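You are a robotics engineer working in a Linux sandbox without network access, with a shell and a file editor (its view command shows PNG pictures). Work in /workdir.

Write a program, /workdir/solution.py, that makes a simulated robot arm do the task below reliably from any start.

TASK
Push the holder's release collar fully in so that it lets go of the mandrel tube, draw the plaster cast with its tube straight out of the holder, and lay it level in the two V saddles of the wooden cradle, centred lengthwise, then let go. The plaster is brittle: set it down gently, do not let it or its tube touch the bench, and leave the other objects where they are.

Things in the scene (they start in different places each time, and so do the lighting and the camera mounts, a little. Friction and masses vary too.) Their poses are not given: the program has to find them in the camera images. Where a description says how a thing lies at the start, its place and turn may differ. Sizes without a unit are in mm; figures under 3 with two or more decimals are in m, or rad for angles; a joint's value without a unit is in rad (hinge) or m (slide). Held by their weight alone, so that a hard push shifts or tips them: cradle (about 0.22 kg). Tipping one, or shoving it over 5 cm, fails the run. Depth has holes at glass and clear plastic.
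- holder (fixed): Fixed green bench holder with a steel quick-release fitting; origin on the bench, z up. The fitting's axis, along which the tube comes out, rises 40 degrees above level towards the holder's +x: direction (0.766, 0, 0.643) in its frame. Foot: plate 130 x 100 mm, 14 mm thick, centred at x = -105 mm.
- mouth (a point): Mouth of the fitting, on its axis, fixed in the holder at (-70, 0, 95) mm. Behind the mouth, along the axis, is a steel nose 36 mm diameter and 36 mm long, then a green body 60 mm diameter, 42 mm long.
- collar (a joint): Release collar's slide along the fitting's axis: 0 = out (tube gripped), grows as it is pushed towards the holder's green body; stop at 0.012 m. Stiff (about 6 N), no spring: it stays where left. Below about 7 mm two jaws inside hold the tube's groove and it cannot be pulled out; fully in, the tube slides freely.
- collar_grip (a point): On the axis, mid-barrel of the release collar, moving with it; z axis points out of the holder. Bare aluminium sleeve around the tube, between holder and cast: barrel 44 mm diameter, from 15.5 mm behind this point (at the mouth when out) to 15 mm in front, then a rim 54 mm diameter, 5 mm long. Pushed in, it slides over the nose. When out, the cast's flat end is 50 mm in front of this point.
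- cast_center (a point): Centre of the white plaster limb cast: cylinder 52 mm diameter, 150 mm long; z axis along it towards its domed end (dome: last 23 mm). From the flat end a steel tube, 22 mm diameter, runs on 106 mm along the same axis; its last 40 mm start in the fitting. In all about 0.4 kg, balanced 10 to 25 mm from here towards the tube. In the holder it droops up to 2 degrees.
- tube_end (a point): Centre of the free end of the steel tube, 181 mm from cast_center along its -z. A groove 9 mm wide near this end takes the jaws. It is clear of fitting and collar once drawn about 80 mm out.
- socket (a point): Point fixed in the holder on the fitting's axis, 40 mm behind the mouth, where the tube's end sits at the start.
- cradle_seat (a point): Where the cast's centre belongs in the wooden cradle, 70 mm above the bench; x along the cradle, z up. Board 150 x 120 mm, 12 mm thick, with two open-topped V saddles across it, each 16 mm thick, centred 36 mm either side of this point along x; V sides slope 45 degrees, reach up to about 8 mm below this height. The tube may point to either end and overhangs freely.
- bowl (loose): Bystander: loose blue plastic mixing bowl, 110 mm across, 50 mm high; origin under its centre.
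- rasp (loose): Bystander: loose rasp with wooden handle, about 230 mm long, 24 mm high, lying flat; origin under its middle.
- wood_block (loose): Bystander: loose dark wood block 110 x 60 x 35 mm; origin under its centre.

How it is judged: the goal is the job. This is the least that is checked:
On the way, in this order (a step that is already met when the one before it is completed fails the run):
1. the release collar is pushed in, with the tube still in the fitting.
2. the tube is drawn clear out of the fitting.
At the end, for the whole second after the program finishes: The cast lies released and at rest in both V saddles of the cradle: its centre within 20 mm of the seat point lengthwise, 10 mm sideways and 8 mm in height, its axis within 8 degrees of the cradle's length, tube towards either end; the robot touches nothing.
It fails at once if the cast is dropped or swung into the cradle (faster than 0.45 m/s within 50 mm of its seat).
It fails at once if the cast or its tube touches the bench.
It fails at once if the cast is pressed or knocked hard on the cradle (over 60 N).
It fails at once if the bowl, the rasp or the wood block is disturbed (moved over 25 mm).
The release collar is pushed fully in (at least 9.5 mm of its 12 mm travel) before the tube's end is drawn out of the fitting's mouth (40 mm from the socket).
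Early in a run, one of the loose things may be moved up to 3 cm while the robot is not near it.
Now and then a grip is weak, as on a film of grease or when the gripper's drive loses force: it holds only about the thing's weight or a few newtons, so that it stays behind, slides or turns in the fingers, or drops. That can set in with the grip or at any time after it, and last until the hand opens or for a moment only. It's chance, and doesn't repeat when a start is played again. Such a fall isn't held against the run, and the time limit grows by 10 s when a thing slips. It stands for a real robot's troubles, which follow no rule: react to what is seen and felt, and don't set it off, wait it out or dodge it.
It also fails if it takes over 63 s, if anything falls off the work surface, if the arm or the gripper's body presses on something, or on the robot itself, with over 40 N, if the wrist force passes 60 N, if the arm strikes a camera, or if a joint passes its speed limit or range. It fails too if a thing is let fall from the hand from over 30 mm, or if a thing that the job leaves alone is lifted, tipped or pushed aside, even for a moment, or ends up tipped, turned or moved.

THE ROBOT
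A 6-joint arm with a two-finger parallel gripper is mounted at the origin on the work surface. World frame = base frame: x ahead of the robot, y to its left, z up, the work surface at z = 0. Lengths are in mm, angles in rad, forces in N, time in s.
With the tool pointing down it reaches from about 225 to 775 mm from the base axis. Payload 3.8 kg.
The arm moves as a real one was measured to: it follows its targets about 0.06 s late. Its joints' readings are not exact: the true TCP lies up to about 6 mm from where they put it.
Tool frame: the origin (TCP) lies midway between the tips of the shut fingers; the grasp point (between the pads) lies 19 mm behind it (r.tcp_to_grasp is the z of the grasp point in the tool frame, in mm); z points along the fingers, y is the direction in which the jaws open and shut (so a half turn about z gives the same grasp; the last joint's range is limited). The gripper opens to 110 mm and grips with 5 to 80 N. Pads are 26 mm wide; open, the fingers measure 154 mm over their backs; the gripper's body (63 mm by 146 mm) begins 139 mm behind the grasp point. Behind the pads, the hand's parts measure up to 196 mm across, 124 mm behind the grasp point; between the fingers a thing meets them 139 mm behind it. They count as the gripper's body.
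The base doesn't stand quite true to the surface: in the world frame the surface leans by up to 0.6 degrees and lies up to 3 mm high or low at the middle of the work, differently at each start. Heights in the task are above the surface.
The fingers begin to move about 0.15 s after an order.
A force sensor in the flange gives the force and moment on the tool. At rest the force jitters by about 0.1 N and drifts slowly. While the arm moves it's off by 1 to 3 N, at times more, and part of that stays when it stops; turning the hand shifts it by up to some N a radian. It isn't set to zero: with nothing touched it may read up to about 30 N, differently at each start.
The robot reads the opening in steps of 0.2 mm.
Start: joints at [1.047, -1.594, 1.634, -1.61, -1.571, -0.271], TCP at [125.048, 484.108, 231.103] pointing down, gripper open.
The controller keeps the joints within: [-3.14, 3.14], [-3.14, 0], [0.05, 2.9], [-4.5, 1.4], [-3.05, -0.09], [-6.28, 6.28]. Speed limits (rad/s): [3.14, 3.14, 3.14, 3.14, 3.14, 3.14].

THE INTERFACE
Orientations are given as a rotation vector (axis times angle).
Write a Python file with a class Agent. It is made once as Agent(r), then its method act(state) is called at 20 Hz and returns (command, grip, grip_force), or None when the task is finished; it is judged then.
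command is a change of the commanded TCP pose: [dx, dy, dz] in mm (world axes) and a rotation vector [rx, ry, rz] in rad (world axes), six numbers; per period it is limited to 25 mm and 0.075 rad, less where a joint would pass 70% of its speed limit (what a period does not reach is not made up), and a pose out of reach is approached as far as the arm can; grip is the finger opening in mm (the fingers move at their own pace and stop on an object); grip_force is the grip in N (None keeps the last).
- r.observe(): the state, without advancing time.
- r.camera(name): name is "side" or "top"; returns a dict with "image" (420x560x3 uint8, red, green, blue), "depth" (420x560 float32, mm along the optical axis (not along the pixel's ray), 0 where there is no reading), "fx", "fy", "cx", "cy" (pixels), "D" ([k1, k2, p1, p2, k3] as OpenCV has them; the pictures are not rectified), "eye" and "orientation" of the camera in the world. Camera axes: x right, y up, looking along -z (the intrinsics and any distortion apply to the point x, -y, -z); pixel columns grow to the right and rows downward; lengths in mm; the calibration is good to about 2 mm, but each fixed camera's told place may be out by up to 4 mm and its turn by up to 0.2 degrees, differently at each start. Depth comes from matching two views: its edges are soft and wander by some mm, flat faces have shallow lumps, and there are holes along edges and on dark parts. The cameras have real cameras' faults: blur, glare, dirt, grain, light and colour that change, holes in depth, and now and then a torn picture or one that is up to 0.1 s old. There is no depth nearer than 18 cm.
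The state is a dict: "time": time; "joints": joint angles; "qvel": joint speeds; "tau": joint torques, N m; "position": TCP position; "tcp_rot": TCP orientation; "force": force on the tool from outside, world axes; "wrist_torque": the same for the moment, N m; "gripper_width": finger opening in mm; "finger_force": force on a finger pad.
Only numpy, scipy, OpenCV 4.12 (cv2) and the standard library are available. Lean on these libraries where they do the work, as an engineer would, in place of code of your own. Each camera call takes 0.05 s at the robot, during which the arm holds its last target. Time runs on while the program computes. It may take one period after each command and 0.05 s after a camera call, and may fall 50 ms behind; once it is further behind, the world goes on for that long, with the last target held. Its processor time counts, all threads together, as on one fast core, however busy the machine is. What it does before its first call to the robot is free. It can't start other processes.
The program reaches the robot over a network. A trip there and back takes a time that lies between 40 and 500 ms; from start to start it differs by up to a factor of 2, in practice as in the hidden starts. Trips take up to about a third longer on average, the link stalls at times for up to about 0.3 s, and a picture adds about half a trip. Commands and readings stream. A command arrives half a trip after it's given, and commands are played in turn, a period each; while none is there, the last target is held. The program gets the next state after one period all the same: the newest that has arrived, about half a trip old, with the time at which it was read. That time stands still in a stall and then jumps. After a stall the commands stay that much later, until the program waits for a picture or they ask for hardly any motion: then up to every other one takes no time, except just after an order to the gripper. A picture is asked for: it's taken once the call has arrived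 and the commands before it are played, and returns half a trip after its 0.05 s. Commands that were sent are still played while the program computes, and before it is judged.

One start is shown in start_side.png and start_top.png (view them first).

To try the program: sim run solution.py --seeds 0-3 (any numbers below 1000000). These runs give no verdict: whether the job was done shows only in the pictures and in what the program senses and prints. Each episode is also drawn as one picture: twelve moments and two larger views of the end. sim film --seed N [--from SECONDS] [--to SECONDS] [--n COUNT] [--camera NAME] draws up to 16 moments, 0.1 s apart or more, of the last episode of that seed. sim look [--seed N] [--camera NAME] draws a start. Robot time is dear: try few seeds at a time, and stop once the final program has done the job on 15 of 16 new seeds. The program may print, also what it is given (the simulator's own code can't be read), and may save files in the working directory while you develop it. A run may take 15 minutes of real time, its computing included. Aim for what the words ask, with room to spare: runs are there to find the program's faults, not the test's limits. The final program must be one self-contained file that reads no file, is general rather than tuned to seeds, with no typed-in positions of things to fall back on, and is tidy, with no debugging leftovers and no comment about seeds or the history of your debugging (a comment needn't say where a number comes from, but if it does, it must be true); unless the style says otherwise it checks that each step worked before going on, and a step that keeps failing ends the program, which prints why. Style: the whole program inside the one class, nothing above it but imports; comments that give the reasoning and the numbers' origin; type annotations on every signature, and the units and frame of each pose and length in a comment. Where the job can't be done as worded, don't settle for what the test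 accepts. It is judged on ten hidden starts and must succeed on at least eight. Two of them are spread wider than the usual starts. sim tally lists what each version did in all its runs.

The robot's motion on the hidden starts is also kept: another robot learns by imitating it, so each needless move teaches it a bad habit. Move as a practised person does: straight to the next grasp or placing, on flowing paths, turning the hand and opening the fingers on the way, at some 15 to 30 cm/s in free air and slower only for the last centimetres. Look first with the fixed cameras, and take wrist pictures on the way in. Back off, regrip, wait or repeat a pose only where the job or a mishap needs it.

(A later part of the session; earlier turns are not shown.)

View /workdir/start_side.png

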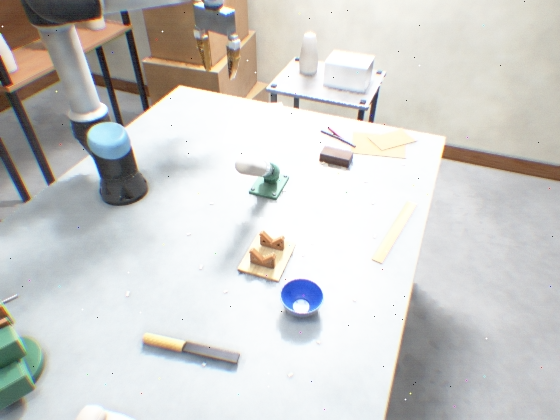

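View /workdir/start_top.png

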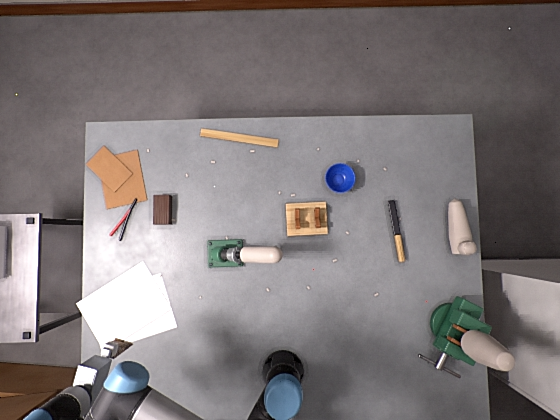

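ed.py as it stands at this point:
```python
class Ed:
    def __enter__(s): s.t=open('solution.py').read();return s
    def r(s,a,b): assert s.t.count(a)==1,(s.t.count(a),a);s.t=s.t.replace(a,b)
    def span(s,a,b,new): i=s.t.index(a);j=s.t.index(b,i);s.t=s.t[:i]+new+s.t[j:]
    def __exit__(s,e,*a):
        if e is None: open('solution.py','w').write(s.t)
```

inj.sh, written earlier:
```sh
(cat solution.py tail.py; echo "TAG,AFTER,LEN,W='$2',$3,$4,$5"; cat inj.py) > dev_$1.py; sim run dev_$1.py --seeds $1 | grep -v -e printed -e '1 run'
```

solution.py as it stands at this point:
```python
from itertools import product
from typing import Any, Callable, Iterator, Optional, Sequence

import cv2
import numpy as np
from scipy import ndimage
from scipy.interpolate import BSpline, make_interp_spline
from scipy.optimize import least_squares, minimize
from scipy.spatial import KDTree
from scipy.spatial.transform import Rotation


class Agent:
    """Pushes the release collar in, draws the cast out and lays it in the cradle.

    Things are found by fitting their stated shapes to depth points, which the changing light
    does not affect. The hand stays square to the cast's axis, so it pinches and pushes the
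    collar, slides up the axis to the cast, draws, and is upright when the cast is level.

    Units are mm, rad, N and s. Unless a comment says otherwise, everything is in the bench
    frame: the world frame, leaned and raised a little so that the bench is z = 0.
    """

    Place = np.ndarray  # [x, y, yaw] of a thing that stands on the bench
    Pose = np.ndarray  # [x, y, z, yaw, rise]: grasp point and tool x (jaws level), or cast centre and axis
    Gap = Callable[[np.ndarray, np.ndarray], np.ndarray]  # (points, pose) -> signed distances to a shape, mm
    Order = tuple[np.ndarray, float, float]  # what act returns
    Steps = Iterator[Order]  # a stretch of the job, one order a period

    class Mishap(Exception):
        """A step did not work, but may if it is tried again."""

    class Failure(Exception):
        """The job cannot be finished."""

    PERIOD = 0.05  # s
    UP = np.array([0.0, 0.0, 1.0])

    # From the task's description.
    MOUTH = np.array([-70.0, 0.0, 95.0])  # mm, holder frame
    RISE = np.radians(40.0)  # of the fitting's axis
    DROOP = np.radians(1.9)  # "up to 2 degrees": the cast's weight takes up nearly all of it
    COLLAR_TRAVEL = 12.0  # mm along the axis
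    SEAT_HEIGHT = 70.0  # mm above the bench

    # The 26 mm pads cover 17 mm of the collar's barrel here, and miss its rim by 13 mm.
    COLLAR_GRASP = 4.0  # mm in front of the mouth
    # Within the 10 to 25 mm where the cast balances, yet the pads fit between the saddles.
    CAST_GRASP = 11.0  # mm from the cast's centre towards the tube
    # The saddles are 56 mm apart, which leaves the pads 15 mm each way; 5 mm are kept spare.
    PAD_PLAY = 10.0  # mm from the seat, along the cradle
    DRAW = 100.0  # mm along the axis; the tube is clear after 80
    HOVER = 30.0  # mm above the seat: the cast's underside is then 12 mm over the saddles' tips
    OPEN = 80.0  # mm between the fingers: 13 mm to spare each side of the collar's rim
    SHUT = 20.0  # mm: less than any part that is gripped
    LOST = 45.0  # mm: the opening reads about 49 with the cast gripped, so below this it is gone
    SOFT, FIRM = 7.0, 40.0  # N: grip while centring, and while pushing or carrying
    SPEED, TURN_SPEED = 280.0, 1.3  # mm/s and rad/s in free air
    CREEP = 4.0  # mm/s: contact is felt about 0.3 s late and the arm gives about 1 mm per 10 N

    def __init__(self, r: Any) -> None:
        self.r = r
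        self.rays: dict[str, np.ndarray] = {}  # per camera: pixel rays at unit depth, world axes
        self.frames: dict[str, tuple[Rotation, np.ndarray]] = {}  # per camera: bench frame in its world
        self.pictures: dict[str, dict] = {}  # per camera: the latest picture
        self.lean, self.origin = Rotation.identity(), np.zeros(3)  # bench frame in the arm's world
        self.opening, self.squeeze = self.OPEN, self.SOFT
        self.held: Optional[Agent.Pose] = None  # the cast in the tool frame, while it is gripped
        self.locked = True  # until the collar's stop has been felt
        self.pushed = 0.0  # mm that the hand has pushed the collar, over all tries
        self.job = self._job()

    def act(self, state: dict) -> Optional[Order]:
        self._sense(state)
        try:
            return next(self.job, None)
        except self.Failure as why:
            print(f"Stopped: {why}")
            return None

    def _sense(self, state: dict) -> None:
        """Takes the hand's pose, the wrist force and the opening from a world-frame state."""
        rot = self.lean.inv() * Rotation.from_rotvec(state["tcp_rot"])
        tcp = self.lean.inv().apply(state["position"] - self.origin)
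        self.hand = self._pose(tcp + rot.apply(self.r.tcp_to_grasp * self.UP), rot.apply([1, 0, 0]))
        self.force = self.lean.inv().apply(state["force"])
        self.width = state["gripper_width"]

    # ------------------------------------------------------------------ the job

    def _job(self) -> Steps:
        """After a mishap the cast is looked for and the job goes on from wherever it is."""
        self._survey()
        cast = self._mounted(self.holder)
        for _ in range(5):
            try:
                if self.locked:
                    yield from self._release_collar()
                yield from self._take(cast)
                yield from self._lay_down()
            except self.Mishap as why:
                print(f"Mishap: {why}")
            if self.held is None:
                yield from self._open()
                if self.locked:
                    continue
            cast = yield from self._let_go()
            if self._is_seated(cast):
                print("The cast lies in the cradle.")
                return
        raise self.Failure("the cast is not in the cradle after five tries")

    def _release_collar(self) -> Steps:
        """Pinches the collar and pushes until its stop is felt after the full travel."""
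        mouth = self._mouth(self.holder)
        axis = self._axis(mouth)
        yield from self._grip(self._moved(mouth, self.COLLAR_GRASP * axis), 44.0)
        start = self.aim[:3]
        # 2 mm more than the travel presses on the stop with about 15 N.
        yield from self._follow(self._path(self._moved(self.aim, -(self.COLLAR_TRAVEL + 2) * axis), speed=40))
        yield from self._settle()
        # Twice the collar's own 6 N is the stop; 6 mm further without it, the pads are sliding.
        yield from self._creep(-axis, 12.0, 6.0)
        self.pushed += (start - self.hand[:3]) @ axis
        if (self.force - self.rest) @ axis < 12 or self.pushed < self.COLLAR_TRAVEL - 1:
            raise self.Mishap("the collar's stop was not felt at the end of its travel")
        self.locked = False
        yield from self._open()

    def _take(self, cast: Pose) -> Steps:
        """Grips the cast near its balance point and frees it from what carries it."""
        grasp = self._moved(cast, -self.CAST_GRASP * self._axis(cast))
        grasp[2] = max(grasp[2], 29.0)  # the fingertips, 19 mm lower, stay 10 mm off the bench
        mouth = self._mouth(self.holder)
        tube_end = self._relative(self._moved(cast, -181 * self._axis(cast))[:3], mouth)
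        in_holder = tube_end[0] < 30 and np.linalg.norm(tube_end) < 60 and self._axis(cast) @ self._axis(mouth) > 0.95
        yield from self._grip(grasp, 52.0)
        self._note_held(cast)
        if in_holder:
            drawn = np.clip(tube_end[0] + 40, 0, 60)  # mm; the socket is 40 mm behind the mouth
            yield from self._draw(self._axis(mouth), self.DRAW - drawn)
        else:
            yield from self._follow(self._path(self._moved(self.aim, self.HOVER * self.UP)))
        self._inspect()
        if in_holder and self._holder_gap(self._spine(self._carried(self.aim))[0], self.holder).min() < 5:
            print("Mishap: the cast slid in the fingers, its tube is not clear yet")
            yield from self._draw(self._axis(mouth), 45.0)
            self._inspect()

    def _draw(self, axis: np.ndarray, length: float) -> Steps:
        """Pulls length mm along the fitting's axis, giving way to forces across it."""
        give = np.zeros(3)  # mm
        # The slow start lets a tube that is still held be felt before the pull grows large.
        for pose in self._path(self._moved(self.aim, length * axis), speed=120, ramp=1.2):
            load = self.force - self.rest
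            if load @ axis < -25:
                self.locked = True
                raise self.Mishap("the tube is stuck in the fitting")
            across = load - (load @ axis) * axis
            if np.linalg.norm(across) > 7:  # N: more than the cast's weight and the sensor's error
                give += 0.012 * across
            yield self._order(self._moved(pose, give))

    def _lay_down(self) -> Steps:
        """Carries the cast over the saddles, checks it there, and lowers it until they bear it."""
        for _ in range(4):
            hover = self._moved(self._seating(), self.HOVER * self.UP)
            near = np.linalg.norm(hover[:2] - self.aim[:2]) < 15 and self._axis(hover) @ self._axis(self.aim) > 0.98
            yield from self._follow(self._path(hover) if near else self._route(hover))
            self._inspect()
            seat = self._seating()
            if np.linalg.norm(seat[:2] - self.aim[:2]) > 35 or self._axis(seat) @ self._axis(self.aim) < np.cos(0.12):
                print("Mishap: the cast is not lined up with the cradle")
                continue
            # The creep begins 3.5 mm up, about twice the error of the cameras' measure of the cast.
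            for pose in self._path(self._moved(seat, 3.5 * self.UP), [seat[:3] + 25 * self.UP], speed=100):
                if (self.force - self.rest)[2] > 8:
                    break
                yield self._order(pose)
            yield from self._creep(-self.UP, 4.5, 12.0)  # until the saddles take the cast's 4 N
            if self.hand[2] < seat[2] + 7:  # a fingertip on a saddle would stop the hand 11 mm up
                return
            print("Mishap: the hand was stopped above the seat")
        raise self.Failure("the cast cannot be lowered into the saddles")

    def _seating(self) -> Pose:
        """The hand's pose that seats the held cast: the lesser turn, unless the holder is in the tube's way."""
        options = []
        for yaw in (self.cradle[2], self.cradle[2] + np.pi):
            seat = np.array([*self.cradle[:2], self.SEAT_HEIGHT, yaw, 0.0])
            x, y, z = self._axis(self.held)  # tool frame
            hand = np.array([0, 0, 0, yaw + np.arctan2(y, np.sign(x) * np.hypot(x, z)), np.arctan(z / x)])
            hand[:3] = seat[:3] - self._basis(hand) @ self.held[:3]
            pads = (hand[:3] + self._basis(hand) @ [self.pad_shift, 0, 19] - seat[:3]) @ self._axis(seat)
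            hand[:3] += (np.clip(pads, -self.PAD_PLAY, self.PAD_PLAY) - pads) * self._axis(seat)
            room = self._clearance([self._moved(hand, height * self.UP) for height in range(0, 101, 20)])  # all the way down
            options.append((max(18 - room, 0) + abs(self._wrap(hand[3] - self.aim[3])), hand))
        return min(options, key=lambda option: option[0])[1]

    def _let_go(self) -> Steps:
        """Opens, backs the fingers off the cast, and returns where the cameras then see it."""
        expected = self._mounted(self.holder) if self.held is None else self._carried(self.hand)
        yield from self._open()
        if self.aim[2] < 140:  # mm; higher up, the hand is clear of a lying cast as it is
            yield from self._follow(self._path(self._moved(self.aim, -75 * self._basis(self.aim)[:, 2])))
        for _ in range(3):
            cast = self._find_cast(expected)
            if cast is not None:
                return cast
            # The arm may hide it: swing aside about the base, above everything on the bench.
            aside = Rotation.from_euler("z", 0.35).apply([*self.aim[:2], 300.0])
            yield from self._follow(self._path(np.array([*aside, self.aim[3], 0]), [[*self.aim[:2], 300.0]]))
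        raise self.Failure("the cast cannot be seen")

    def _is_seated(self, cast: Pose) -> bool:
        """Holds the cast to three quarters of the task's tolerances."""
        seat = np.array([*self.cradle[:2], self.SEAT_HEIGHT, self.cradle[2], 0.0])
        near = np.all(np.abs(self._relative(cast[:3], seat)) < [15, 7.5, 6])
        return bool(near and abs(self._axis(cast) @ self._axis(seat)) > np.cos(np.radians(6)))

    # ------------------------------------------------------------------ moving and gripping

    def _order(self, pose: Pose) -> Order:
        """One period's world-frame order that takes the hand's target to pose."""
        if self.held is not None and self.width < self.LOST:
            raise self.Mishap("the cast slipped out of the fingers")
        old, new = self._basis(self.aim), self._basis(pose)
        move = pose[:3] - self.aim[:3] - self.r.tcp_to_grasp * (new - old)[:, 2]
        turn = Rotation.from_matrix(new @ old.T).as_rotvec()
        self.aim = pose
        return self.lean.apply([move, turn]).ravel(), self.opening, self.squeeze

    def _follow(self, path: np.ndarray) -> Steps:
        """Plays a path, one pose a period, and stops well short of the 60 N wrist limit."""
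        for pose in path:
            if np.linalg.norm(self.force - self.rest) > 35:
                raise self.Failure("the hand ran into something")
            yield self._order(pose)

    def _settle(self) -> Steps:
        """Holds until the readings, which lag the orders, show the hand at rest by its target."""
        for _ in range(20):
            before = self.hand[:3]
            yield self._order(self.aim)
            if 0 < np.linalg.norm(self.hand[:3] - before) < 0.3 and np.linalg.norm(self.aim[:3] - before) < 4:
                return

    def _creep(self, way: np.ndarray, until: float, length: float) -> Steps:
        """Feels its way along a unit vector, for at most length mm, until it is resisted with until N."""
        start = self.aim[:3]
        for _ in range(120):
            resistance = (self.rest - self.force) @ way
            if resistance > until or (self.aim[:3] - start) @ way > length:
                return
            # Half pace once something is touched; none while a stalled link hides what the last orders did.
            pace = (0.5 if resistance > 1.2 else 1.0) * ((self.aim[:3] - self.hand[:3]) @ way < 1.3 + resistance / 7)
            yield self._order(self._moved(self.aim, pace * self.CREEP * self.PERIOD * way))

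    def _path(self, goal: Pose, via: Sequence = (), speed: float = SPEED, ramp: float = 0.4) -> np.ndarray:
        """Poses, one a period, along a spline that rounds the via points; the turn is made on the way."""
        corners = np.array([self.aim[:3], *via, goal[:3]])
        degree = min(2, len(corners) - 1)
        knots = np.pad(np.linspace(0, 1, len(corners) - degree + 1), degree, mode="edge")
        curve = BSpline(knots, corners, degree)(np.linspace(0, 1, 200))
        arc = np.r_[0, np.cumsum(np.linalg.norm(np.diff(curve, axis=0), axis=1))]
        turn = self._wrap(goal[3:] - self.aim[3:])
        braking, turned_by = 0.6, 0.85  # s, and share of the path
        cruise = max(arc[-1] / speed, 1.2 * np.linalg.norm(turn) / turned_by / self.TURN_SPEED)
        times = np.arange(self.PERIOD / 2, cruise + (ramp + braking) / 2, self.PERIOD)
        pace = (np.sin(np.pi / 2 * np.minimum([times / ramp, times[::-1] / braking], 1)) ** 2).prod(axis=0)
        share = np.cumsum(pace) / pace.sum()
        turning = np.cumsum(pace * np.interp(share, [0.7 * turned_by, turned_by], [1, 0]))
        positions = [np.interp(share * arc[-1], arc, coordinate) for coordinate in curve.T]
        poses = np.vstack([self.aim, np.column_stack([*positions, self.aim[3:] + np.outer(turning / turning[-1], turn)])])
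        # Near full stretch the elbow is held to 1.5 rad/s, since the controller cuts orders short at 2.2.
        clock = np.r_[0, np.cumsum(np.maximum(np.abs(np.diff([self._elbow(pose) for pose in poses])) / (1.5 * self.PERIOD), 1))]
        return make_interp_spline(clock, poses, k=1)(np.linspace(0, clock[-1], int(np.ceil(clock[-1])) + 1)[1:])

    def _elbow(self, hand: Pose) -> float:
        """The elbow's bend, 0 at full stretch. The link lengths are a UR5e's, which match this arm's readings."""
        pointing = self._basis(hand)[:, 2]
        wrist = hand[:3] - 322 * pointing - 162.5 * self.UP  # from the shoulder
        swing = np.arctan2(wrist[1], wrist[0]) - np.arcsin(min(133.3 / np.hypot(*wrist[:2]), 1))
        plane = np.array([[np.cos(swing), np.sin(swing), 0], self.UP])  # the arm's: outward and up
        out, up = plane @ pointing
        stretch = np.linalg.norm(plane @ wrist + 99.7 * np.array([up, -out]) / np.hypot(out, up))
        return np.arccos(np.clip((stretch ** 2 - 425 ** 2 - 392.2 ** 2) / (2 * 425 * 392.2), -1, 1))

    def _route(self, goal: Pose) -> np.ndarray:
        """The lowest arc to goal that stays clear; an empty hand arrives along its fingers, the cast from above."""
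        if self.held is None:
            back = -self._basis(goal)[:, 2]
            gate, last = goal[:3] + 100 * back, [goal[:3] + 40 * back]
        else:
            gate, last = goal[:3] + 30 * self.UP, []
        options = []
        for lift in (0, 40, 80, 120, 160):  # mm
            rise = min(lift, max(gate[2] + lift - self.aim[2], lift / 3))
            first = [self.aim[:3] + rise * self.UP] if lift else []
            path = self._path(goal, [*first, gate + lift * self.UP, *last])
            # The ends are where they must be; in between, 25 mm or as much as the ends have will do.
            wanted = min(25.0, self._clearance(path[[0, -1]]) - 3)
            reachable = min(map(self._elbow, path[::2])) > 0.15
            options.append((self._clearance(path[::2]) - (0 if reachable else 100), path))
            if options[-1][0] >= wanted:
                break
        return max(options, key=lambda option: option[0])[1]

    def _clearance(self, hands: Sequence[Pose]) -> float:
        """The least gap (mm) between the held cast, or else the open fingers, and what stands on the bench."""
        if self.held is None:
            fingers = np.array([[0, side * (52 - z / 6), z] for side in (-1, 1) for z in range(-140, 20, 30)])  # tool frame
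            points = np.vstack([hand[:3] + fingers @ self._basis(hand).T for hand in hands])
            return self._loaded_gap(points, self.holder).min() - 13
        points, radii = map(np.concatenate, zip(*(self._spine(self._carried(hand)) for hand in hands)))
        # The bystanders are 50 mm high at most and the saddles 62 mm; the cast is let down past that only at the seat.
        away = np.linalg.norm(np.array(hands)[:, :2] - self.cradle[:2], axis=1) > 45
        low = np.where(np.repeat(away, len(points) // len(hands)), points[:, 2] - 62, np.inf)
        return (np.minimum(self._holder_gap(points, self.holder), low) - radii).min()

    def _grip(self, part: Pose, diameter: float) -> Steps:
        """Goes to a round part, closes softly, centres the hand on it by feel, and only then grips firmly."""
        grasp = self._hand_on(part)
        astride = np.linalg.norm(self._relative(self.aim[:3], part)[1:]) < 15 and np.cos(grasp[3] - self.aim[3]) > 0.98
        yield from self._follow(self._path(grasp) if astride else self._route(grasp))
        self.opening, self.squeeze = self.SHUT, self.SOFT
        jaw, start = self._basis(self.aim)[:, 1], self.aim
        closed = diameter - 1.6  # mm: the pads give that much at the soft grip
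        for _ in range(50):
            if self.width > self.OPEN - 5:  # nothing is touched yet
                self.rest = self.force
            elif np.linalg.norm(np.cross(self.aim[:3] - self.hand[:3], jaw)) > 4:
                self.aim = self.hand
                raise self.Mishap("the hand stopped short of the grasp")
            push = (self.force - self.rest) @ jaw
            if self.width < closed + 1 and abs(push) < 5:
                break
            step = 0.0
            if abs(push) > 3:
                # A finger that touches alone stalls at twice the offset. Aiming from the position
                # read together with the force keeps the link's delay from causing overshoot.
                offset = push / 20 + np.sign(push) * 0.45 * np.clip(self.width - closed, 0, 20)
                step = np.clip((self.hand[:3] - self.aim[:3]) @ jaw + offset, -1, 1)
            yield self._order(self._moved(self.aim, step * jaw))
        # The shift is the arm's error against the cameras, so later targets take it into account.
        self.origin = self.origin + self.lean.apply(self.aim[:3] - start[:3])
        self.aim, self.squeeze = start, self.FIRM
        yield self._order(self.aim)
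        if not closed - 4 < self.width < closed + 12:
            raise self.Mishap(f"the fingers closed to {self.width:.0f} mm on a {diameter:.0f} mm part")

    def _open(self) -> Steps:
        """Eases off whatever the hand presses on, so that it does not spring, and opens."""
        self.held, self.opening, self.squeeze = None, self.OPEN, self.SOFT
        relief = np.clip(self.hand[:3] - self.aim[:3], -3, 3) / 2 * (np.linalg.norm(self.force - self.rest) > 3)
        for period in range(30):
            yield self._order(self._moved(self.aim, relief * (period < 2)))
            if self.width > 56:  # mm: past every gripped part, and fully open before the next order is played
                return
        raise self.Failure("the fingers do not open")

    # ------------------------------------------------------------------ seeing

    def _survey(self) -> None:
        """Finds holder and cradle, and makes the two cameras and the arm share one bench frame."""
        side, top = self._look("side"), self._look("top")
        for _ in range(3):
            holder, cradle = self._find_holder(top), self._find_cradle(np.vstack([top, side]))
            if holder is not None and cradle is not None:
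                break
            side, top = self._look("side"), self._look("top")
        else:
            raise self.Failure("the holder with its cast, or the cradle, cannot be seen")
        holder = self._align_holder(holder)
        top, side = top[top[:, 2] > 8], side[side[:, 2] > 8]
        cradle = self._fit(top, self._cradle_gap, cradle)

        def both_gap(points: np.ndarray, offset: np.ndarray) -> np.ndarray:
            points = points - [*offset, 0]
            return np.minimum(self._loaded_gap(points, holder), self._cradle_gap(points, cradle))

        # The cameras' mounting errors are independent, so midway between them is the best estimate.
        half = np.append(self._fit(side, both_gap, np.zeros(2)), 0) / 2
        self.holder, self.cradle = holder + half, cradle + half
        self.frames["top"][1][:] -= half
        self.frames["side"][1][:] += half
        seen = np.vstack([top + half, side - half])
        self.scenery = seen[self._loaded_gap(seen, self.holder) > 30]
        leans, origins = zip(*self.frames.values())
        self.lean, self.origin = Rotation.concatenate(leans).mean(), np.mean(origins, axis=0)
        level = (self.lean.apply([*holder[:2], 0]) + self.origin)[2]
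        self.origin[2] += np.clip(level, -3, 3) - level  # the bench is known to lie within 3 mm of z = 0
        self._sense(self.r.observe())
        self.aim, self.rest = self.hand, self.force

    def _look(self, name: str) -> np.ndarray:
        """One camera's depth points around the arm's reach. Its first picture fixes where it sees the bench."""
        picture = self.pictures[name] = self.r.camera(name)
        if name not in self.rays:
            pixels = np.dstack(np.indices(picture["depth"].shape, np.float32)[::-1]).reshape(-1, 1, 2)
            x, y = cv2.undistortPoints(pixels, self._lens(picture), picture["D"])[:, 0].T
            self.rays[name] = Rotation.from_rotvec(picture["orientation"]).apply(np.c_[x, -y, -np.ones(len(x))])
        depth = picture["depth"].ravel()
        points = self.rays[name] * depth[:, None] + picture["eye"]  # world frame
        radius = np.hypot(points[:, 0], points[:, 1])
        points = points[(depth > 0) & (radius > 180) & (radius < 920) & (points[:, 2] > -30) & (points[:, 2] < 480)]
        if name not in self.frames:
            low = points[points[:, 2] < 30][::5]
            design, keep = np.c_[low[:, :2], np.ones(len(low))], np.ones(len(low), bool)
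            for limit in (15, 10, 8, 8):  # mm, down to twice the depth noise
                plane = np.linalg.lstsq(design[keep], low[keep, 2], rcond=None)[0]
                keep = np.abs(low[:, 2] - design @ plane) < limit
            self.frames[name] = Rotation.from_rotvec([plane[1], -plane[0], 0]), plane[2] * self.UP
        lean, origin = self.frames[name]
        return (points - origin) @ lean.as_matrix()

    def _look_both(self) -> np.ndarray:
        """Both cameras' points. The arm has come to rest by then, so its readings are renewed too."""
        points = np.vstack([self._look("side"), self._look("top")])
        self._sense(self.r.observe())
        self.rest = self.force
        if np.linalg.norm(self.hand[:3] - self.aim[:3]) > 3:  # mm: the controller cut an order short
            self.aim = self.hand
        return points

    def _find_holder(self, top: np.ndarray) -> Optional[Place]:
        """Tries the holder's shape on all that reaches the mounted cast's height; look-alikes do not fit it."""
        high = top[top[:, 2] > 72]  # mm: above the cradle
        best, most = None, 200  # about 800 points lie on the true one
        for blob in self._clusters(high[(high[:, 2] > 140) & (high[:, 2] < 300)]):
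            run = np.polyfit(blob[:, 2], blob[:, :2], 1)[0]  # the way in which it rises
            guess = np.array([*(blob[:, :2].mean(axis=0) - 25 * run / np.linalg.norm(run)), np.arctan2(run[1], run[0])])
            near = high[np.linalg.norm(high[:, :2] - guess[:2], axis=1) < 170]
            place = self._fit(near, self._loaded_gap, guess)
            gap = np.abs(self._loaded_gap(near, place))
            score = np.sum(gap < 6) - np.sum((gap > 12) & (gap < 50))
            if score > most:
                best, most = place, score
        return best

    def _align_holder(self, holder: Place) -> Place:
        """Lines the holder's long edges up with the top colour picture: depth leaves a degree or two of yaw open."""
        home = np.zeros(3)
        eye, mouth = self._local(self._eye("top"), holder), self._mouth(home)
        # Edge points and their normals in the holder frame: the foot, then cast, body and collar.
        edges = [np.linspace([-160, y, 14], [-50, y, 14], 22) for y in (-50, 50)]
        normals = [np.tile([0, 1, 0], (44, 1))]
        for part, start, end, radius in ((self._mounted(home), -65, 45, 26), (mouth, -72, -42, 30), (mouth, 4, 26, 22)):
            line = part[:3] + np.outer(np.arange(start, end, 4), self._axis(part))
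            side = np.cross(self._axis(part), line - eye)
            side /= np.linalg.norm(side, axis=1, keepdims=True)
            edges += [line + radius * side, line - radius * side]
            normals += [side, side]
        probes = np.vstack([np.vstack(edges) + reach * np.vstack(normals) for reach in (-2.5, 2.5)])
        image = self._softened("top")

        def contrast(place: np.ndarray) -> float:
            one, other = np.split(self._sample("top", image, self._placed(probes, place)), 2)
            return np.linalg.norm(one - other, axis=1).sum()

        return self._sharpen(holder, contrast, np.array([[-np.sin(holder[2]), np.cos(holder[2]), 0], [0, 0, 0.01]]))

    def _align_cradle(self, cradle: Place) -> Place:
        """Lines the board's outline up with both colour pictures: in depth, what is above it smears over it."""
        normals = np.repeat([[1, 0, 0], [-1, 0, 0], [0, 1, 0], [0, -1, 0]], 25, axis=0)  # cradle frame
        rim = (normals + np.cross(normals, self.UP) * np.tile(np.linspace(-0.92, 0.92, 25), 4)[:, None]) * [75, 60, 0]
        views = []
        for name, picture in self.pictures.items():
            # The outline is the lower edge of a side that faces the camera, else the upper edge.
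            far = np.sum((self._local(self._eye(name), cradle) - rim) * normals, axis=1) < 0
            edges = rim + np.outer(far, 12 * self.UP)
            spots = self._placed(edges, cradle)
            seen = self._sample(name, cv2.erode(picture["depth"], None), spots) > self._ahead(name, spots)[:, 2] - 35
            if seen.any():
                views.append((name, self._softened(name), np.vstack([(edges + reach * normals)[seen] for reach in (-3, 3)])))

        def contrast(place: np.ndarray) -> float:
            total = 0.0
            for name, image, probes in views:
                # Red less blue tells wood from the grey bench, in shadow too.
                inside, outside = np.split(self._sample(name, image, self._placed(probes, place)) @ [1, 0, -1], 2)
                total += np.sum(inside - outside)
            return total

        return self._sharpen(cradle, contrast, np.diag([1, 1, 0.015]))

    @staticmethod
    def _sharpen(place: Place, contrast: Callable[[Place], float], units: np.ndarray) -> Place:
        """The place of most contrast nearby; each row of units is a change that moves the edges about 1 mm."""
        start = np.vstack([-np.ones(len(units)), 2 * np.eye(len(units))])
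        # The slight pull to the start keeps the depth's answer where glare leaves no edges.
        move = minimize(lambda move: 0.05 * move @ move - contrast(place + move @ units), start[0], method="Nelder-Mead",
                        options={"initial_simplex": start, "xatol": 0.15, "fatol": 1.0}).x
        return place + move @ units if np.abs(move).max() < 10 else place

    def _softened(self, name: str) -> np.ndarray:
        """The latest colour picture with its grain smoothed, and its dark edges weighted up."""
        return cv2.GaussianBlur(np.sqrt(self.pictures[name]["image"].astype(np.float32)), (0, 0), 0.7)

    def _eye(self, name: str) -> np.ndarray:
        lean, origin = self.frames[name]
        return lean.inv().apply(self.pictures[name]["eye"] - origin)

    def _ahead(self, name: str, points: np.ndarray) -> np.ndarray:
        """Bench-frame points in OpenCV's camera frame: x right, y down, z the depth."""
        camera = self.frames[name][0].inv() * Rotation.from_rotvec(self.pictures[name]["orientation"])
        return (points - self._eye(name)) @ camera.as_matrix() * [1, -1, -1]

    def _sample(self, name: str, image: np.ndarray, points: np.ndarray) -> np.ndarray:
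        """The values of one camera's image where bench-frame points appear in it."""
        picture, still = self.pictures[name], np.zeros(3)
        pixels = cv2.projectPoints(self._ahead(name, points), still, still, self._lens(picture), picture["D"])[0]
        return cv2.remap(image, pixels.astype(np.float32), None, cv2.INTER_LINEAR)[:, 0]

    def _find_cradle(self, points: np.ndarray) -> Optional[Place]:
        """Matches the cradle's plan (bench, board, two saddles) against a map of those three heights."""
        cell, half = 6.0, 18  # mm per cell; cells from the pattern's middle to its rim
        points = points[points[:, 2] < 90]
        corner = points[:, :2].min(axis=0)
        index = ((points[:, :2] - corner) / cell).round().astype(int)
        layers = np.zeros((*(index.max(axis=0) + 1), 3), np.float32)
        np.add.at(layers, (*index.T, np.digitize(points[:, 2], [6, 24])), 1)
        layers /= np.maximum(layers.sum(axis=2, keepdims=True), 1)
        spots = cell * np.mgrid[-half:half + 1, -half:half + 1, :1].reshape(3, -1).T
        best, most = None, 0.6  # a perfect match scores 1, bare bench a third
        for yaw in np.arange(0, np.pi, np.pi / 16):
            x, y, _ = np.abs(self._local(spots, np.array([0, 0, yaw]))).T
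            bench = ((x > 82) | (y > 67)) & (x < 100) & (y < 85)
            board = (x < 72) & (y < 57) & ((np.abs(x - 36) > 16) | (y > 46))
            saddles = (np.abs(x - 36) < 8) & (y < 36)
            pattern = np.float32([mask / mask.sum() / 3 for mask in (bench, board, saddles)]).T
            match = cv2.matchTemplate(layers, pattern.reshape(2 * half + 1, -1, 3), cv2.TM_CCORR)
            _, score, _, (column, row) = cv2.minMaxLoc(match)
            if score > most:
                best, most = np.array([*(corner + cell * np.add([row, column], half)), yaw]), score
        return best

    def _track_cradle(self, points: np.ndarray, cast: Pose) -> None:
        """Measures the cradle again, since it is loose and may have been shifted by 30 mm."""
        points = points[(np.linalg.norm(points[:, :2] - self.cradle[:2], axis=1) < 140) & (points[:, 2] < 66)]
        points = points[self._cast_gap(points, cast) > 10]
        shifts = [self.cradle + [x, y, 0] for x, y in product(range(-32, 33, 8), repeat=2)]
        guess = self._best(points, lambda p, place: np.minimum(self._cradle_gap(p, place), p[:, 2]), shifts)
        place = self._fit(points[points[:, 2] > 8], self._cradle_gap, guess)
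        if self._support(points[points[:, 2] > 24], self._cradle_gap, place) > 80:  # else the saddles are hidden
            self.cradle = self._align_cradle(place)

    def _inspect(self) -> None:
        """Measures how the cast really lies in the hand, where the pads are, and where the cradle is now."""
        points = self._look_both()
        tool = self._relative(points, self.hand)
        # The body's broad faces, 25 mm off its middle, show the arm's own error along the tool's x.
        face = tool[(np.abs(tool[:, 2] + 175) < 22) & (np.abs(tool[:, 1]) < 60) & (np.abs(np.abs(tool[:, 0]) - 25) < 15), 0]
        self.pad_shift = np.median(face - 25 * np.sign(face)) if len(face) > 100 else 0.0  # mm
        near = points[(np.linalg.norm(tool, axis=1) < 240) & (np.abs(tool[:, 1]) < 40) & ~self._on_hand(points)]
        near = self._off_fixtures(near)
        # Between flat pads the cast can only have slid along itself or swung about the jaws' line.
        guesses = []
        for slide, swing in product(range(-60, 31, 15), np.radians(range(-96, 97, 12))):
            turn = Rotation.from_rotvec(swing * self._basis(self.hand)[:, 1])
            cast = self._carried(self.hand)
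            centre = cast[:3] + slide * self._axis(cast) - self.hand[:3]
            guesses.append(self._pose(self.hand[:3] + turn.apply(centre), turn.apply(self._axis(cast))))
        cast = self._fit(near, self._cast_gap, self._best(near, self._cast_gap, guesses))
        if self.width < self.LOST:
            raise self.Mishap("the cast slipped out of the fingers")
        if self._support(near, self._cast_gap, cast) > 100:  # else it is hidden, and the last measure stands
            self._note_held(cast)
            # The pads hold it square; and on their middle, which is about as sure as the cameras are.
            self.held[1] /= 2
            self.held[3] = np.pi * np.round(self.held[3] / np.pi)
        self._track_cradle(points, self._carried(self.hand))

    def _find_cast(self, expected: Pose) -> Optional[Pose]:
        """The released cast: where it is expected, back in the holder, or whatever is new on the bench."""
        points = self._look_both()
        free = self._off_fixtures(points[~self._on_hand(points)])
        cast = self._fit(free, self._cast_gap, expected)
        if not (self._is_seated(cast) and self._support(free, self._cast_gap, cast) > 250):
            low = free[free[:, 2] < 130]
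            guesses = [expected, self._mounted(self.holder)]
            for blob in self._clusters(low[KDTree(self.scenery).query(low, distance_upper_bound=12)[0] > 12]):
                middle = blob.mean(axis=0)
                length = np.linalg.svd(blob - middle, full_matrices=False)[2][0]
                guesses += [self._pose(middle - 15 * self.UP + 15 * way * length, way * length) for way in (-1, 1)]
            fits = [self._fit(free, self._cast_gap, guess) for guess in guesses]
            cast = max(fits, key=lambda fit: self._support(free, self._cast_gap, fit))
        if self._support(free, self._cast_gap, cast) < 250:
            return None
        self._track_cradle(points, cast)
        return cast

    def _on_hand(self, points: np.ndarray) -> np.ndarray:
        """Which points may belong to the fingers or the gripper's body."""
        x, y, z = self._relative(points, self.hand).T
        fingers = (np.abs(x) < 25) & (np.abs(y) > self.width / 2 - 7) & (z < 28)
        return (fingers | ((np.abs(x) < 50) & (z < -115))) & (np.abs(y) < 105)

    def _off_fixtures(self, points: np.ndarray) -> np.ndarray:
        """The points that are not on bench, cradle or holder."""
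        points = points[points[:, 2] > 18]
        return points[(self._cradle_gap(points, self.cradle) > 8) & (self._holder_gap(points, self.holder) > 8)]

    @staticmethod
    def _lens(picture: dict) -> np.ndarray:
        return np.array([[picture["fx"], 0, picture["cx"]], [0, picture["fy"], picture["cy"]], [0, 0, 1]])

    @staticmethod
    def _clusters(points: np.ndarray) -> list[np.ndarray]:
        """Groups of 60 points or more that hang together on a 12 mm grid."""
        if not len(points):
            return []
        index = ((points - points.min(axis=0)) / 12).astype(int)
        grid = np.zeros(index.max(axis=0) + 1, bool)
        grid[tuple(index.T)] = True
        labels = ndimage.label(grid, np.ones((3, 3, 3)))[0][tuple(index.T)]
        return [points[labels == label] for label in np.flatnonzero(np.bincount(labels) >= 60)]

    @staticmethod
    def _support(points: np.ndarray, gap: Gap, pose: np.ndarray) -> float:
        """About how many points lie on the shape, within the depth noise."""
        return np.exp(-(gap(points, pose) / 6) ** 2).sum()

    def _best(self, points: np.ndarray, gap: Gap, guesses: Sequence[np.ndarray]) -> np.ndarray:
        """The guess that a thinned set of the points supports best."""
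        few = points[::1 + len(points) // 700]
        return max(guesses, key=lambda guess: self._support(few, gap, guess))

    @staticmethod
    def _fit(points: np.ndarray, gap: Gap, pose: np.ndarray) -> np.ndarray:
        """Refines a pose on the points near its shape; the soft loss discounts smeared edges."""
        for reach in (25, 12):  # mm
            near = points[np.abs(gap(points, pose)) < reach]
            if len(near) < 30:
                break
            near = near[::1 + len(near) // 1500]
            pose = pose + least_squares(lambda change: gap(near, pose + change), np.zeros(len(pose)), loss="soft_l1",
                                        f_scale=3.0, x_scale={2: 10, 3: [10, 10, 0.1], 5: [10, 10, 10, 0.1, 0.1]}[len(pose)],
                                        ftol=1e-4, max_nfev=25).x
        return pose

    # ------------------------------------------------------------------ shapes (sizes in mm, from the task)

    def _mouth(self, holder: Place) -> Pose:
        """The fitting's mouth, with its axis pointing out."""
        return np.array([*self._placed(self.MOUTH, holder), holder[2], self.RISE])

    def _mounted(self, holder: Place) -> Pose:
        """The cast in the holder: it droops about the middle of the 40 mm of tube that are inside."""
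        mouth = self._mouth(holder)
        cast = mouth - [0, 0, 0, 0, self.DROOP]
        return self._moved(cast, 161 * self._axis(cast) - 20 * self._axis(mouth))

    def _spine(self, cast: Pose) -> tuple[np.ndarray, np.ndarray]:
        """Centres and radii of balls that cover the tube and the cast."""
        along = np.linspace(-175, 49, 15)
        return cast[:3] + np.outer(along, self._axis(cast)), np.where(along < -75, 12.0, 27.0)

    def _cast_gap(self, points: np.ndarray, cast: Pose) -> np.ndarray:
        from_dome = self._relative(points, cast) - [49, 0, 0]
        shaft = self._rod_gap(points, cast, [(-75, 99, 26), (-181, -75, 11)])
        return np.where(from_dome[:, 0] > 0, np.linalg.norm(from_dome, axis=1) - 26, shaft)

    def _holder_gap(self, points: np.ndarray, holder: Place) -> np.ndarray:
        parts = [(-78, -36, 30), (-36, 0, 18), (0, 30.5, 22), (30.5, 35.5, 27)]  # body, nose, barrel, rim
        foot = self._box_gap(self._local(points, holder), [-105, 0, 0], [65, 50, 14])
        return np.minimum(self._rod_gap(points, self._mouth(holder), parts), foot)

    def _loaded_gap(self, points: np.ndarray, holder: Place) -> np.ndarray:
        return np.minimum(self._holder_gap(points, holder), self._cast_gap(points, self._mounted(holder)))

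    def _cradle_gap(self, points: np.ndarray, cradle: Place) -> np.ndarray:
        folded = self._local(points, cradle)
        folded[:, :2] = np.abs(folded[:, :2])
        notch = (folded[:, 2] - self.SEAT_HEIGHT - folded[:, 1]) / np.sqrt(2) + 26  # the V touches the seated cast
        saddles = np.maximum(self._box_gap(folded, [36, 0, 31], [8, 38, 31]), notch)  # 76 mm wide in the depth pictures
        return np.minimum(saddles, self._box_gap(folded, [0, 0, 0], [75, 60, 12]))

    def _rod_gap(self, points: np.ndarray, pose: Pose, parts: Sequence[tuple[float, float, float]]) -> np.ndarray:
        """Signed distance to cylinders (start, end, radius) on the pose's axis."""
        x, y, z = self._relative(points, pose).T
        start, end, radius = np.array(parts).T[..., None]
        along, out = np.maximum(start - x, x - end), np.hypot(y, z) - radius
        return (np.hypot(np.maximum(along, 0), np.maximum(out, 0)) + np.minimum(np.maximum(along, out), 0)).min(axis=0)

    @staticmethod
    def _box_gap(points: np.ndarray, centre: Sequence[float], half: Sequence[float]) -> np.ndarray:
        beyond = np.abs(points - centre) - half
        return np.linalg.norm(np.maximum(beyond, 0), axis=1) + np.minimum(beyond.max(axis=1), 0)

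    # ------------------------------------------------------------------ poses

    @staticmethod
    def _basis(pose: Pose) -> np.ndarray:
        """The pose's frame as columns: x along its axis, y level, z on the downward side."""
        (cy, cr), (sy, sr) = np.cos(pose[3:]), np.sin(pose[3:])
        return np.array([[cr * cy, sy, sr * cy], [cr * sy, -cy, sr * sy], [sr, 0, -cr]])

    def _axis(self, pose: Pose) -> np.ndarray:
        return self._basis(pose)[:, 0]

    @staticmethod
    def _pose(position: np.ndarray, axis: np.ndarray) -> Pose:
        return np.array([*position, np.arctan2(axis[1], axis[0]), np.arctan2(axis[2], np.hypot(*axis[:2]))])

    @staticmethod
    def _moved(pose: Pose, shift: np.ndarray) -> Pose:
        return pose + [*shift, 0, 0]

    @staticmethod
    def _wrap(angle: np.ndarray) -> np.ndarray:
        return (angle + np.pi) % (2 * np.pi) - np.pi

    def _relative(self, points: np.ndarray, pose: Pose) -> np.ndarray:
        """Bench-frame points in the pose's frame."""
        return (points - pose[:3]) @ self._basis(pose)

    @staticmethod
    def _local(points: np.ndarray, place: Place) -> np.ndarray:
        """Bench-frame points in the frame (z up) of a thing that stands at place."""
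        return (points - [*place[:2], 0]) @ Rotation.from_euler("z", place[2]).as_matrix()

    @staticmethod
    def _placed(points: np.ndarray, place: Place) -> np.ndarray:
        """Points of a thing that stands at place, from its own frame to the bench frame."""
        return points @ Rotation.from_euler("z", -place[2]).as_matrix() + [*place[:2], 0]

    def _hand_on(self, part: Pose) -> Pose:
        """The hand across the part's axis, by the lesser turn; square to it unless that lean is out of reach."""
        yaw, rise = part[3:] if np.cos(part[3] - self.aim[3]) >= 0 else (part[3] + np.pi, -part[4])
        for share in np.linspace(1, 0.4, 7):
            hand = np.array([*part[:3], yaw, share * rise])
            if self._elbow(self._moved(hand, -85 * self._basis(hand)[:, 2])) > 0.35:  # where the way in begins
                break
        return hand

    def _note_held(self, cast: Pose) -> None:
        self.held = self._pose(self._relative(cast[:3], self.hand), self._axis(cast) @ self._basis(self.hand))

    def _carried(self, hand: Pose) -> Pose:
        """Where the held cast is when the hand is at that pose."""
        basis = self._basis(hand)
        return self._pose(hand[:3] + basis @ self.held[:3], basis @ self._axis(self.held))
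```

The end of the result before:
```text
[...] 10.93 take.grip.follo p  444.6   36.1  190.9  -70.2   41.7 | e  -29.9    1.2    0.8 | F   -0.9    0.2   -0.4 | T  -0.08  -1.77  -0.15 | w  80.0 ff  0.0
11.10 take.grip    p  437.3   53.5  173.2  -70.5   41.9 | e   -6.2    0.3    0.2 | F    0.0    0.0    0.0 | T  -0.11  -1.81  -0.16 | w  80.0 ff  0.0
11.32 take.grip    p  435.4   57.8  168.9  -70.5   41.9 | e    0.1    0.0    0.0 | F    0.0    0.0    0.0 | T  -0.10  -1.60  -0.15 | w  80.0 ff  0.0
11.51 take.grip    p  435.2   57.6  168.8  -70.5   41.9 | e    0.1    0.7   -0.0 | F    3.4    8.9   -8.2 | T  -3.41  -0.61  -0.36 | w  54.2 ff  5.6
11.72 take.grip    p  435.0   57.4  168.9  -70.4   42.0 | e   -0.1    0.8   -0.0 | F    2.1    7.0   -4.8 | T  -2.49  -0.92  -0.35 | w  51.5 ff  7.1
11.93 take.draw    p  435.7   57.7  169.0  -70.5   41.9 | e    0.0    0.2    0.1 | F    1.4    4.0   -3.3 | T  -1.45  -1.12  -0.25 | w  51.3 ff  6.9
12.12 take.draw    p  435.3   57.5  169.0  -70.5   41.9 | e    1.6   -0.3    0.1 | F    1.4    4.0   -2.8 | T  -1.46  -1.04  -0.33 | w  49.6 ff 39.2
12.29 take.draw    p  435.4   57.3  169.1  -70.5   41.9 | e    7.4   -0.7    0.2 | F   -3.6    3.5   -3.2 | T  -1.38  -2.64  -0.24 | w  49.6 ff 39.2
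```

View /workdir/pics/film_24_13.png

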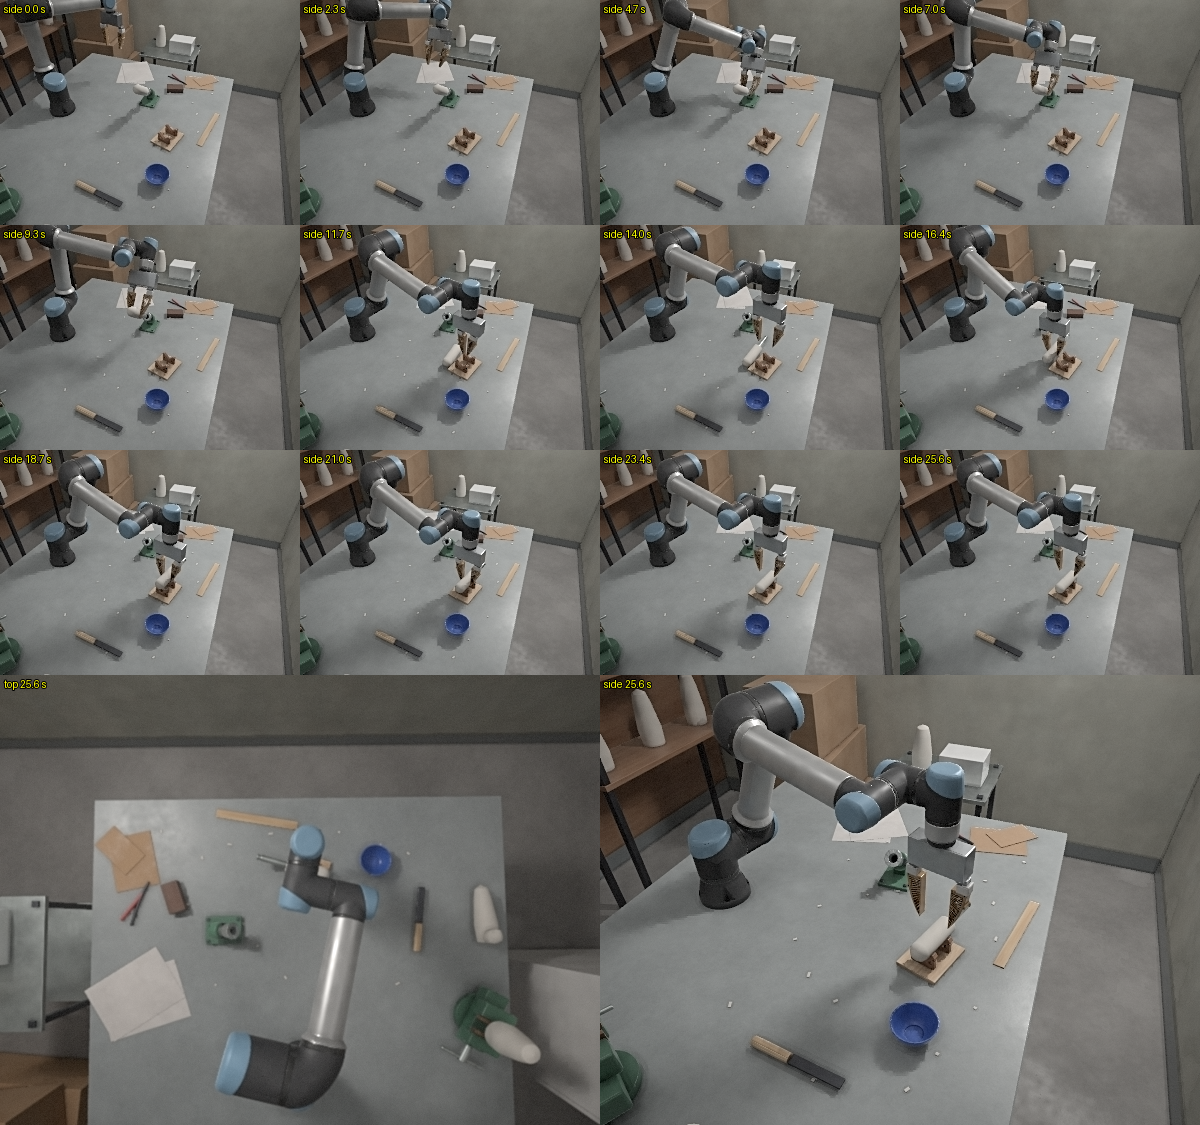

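```bash
cd /workdir; python3 - <<'E'
from ed import Ed
with Ed() as e:
    e.span('        yield from self._grip(self._moved(mouth','        self.pushed +=','''        again = self.pushed > 0  # then the collar may be anywhere in its travel: aim for the middle, and feel the way
        grasp = self._moved(mouth, (self.COLLAR_GRASP - again * self.COLLAR_TRAVEL / 2) * axis)
        yield from self._grip(grasp, 44.0, self.COLLAR_GRIP)
        start = self.aim[:3]
        if not again:
            # 2 mm more than the travel presses on the stop with about 15 N.
            yield from self._follow(self._path(self._moved(self.aim, -(self.COLLAR_TRAVEL + 2) * axis), speed=40))
            yield from self._settle()
        # Twice the collar's own 6 N is the stop; 3 mm further without it, the pads are sliding.
        yield from self._creep(-axis, 9.0, 12.0, 3 + again * (self.COLLAR_TRAVEL + 2))
''')
    e.span('    def _take(','    def _draw(','''    def _take(self, cast: Pose) -> Steps:
        """Grips the cast near its balance point and draws it out, or lifts it if it lies elsewhere."""
        mouth = self._mouth(self.holder)
        along, aside, below = self._relative(cast[:3], mouth)
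        drawn = along - 141  # mm; the cast's centre starts 141 mm out from the mouth
        if -15 < drawn < 70 and abs(aside) < 25 and abs(below) < 45:
            # The fitting shows the cast's direction better than a half-hidden view does.
            cast = self._pose(cast[:3], cast[:3] - mouth[:3] + 20 * self._axis(mouth))
            yield from self._grip(self._moved(cast, -self.CAST_GRASP * self._axis(cast)), 52.0, self.CAST_GRIP)
            self._note_held(cast)
            for length in (self.DRAW - drawn, 50.0):
                yield from self._draw(self._axis(mouth), length)
                self._inspect()
                if self._clearance([self.aim]) > 0:
                    return
                print("Mishap: the cast slid in the fingers, its tube is not clear yet")
            raise self.Failure("the tube does not come clear of the holder")
        yield from self._grip(self._free_grasp(cast), 52.0, self.CAST_GRIP)
        self._note_held(cast)
        self.swung = False
        yield from self._follow(self._path(self._moved(self.aim, max(self.HOVER, 100 - cast[2]) * self.UP)))

    def _free_grasp(self, cast: Pose) -> Pose:
        """On a lying cast, the grasp nearest its balance point where the fingertips miss bench, cradle and holder."""
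        tips = np.array(list(product((-13, 0, 13), (-44, -35, -27, 27, 35, 44), [19])))  # tool frame, open to shut
        options = []
        for shift, lift in product(range(-36, 25, 6), (0, 3, 6, 9)):  # mm along the axis, and up
            grasp = self._moved(cast, (shift - self.CAST_GRASP) * self._axis(cast) + lift * self.UP)
            points = grasp[:3] + tips @ self._basis(grasp).T
            room = np.min([points[:, 2], self._cradle_gap(points, self.cradle), self._holder_gap(points, self.holder)])
            options.append((10 * max(8 - room, 0) + abs(shift) + 3 * lift, grasp))
        return min(options, key=lambda option: option[0])[1]

''')
    e.r('''        for _ in range(4):
            hover = self._moved(self._seating(), self.HOVER * self.UP)
''','''        for _ in range(5):
            # A cast that has swung is first levelled and checked where its tube, hanging, would touch nothing.
            hover = self._moved(self._seating(), (180 if self.swung else self.HOVER) * self.UP)
''')
    e.r('''            if np.linalg.norm(seat[:2] - self.aim[:2]) > 35 or self._axis(seat) @ self._axis(self.aim) < np.cos(0.12):
''','''            if self.swung or np.linalg.norm(seat[:3] - self.aim[:3]) > 1.6 * self.HOVER:
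''')
    e.r('''creep(-self.UP, 4.5, 12.0)''','creep(-self.UP, 1.2, 4.5, 12.0)')
    e.r('''            hand[:3] += (np.clip(pads, -self.PAD_PLAY, self.PAD_PLAY) - pads) * self._axis(seat)
''','''            # Pads that have slid far towards the dome go outside the saddle, or the cast would tip when let go.
            spot = max(pads, 61) if pads > 25 else np.clip(pads, -self.PAD_PLAY, self.PAD_PLAY)
            hand[:3] += (spot - pads) * self._axis(seat)
''')
    e.r('''        options = []
        for yaw in (self.cradle''','''        x, y, z = self._axis(self.held)  # tool frame
        if abs(z) > np.sin(np.radians(62)):  # leaning further, the fingers would lie on a saddle
            raise self.Failure("the cast has swung too far in the fingers to be laid level")
        options = []
        for yaw in (self.cradle''')
    e.r('''            x, y, z = self._axis(self.held)  # tool frame
''','')
    e.r('''way: np.ndarray, until: float, length''','way: np.ndarray, touch: float, until: float, length')
    e.r("# Half pace once something is touched;","# Half pace from touch N on;");e.r("resistance > 1.2","resistance > touch")
    e.r("part: Pose, diameter: float)","part: Pose, diameter: float, force: float)")
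    e.r("start, self.FIRM","start, force")
    e.r("    SOFT, FIRM = 7.0, 40.0  # N: grip while centring, and while pushing or carrying\n",
        "    SOFT = 7.0  # N of grip while centring: a finger that touches alone pushes with twice this\n    COLLAR_GRIP, CAST_GRIP = 20.0, 40.0  # N: the pads were felt to hold about twice their grip\n")
    e.r("OPEN = 80.0  # mm between the fingers: 13","OPEN = 76.0  # mm between the fingers: 11")
    e.r('''            self._note_held(cast)
            # The pads''','''            self.swung = self._axis(cast) @ self._axis(self._carried(self.hand)) < np.cos(np.radians(12))
            self._note_held(cast)
            # The pads''')
    e.r('''        self.locked = True  # until''','''        self.swung = False  # whether the last look found the cast turned in the fingers
        self.pad_shift = 0.0  # mm along the tool's x, from where the arm puts the pads to where they are seen
        self.locked = True  # until''')
    e.r("if len(face) > 100 else 0.0  # mm","if len(face) > 100 else 0.0")
    e.r("self._support(near, self._cast_gap, cast) > 100:  # else","self._support(near, self._cast_gap, cast) > 100:  # else")
    e.r('''            guesses = [expected, self._mounted(self.holder)]
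''','''            mounted = self._mounted(self.holder)
            guesses = [expected, mounted, self._moved(mounted, 30 * self._axis(mounted))]
''')
    e.r("range(-60, 31, 15)","range(-75, 46, 15)")
E
sh inj.sh 11 relea.follo 1 999 43.4; sh inj.sh 12 take.draw 1 999 51.4; sh inj.sh 14 take.draw 16 10 51.4;  sh inj.sh 15 lay_d 8 999 51.3
```

```text
seed 11: ran (17.03 s, 0.57 s of it while the program computed)
  peaks (forces smoothed over 0.04 s; joint_speed as a share of its limit): {'wrist_N': 15.74, 'joint_speed': 0.45}
    9.5 insp held [7.7, -0.9, 0.1, -0.0, -0.5] pad 2.8 dcradle [-10.8, 25.7, -0.3]
    11.6 insp held [7.6, 0.7, -3.6, 0.0, -1.2] pad 3.1 dcradle [1.1, -1.3, 0.0]
    15.0 found [0.9, 2.8, -0.3] yaw -0.2 rise 0.0 exp z 71.2 dcradle [-3.9, -0.4, -0.9]
    The cast lies in the cradle.
    data/r_1196 origin [ 2.  -1.5  0.5] {'relea.grip': 14, 'relea.settl': 14, 'relea.open': 16}
seed 11 drawn, picture: /workdir/pics/film_25_11.png
seed 12: ran (21.39 s, 0.82 s of it while the program computed)
  peaks (forces smoothed over 0.04 s; joint_speed as a share of its limit): {'wrist_N': 17.66, 'joint_speed': 0.31}
    7.0 weak on
    8.6 weak off
    Mishap: the cast slipped out of the fingers
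    9.8 found [-27.3, -145.6, -109.8] yaw 30.8 rise 37.0 exp z 245.6 dcradle [-13.3, 6.8, 1.1]
    13.4 insp held [10.3, -1.7, 0.6, 0.0, 0.4] pad -3.2 dcradle [0.1, 0.4, 0.1]
    15.6 insp held [8.7, 0.0, 2.8, 0.0, 0.1] pad -3.5 dcradle [-0.3, 0.2, 0.4]
    19.4 found [-3.9, 0.4, 1.6] yaw -0.1 rise 0.1 exp z 69.1 dcradle [0.3, -0.4, -0.1]
    The cast lies in the cradle.
    data/r_8717 origin [ 5.6  2.6 -1.4] {'relea.grip': 16, 'relea.settl': 10, 'relea.creep': 12, 'relea.open': 14, 'take.draw': 19}
seed 12 drawn, picture: /workdir/pics/film_26_12.png
seed 14: ran (26.02 s, 0.99 s of it while the program computed)
  peaks (forces smoothed over 0.04 s; joint_speed as a share of its limit): {'wrist_N': 14.87, 'joint_speed': 0.32}
    8.2 weak on
    8.7 weak off
    Mishap: the cast slipped out of the fingers
    9.6 found [287.6, 67.4, 43.0] yaw 88.8 rise 2.7 exp z 239.8 dcradle [18.2, -16.6, -9.8]
    Mishap: the fingers closed to 29 mm on a 52 mm part
    14.0 found [471.7, 63.6, 45.6] yaw 85.1 rise -1.1 exp z 181.5 dcradle [1.6, -0.1, 0.3]
    19.6 insp held [21.9, -1.8, 2.5, -0.0, -0.9] pad -3.9 dcradle [0.6, -11.3, -1.1]
    24.0 found [-6.7, -0.5, 2.3] yaw 2.0 rise -0.3 exp z 68.7 dcradle [-1.0, -8.4, 0.6]
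    The cast lies in the cradle.
    data/r_9684 origin [ 4.6  3.6 -2.3] {'relea.grip': 16, 'relea.creep': 12, 'relea.open': 14, 'take.draw': 10}
seed 14 drawn, picture: /workdir/pics/film_27_14.png
seed 15: ran (26.27 s, 1.02 s of it while the program computed)
  peaks (forces smoothed over 0.04 s; joint_speed as a share of its limit): {'wrist_N': 15.55, 'joint_speed': 0.48}
    9.1 insp held [8.6, -0.7, 0.5, 0.0, 0.2] pad -2.6 dcradle [19.7, 15.4, -0.9]
    10.1 weak on
    10.8 weak off
    11.2 insp held [-50.0, 3.0, 33.9, -0.0, -12.3] pad 1.1 dcradle [-3.7, 1.4, 1.8]
    Mishap: the cast is not lined up with the cradle
    Mishap: the cast slipped out of the fingers
    13.0 found [-36.0, 6.3, -6.3] yaw 7.1 rise 2.3 exp z 180.4 dcradle [-2.2, -11.1, 5.7]
    Mishap: the fingers closed to 29 mm on a 52 mm part
    16.4 found [-116.4, -1.8, 27.7] yaw -1.5 rise -19.6 exp z 181.5 dcradle [2.0, -1.7, 1.9]
    20.4 insp held [9.1, -0.4, -0.2, -0.0, -0.1] pad 1.1 dcradle [0.6, 1.3, -0.6]
    24.3 found [0.2, 0.2, 1.2] yaw 1.8 rise 0.9 exp z 68.7 dcradle [0.0, -0.1, 0.5]
    The cast lies in the cradle.
    data/r_281 origin [ 4.8 -2.5 -1.4] {'relea.grip': 15, 'relea.settl': 13, 'relea.open': 15, 'lay_d.follo': 22, 'let_g.open': 21}
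seed 15 drawn, picture: /workdir/pics/film_28_15.png
```

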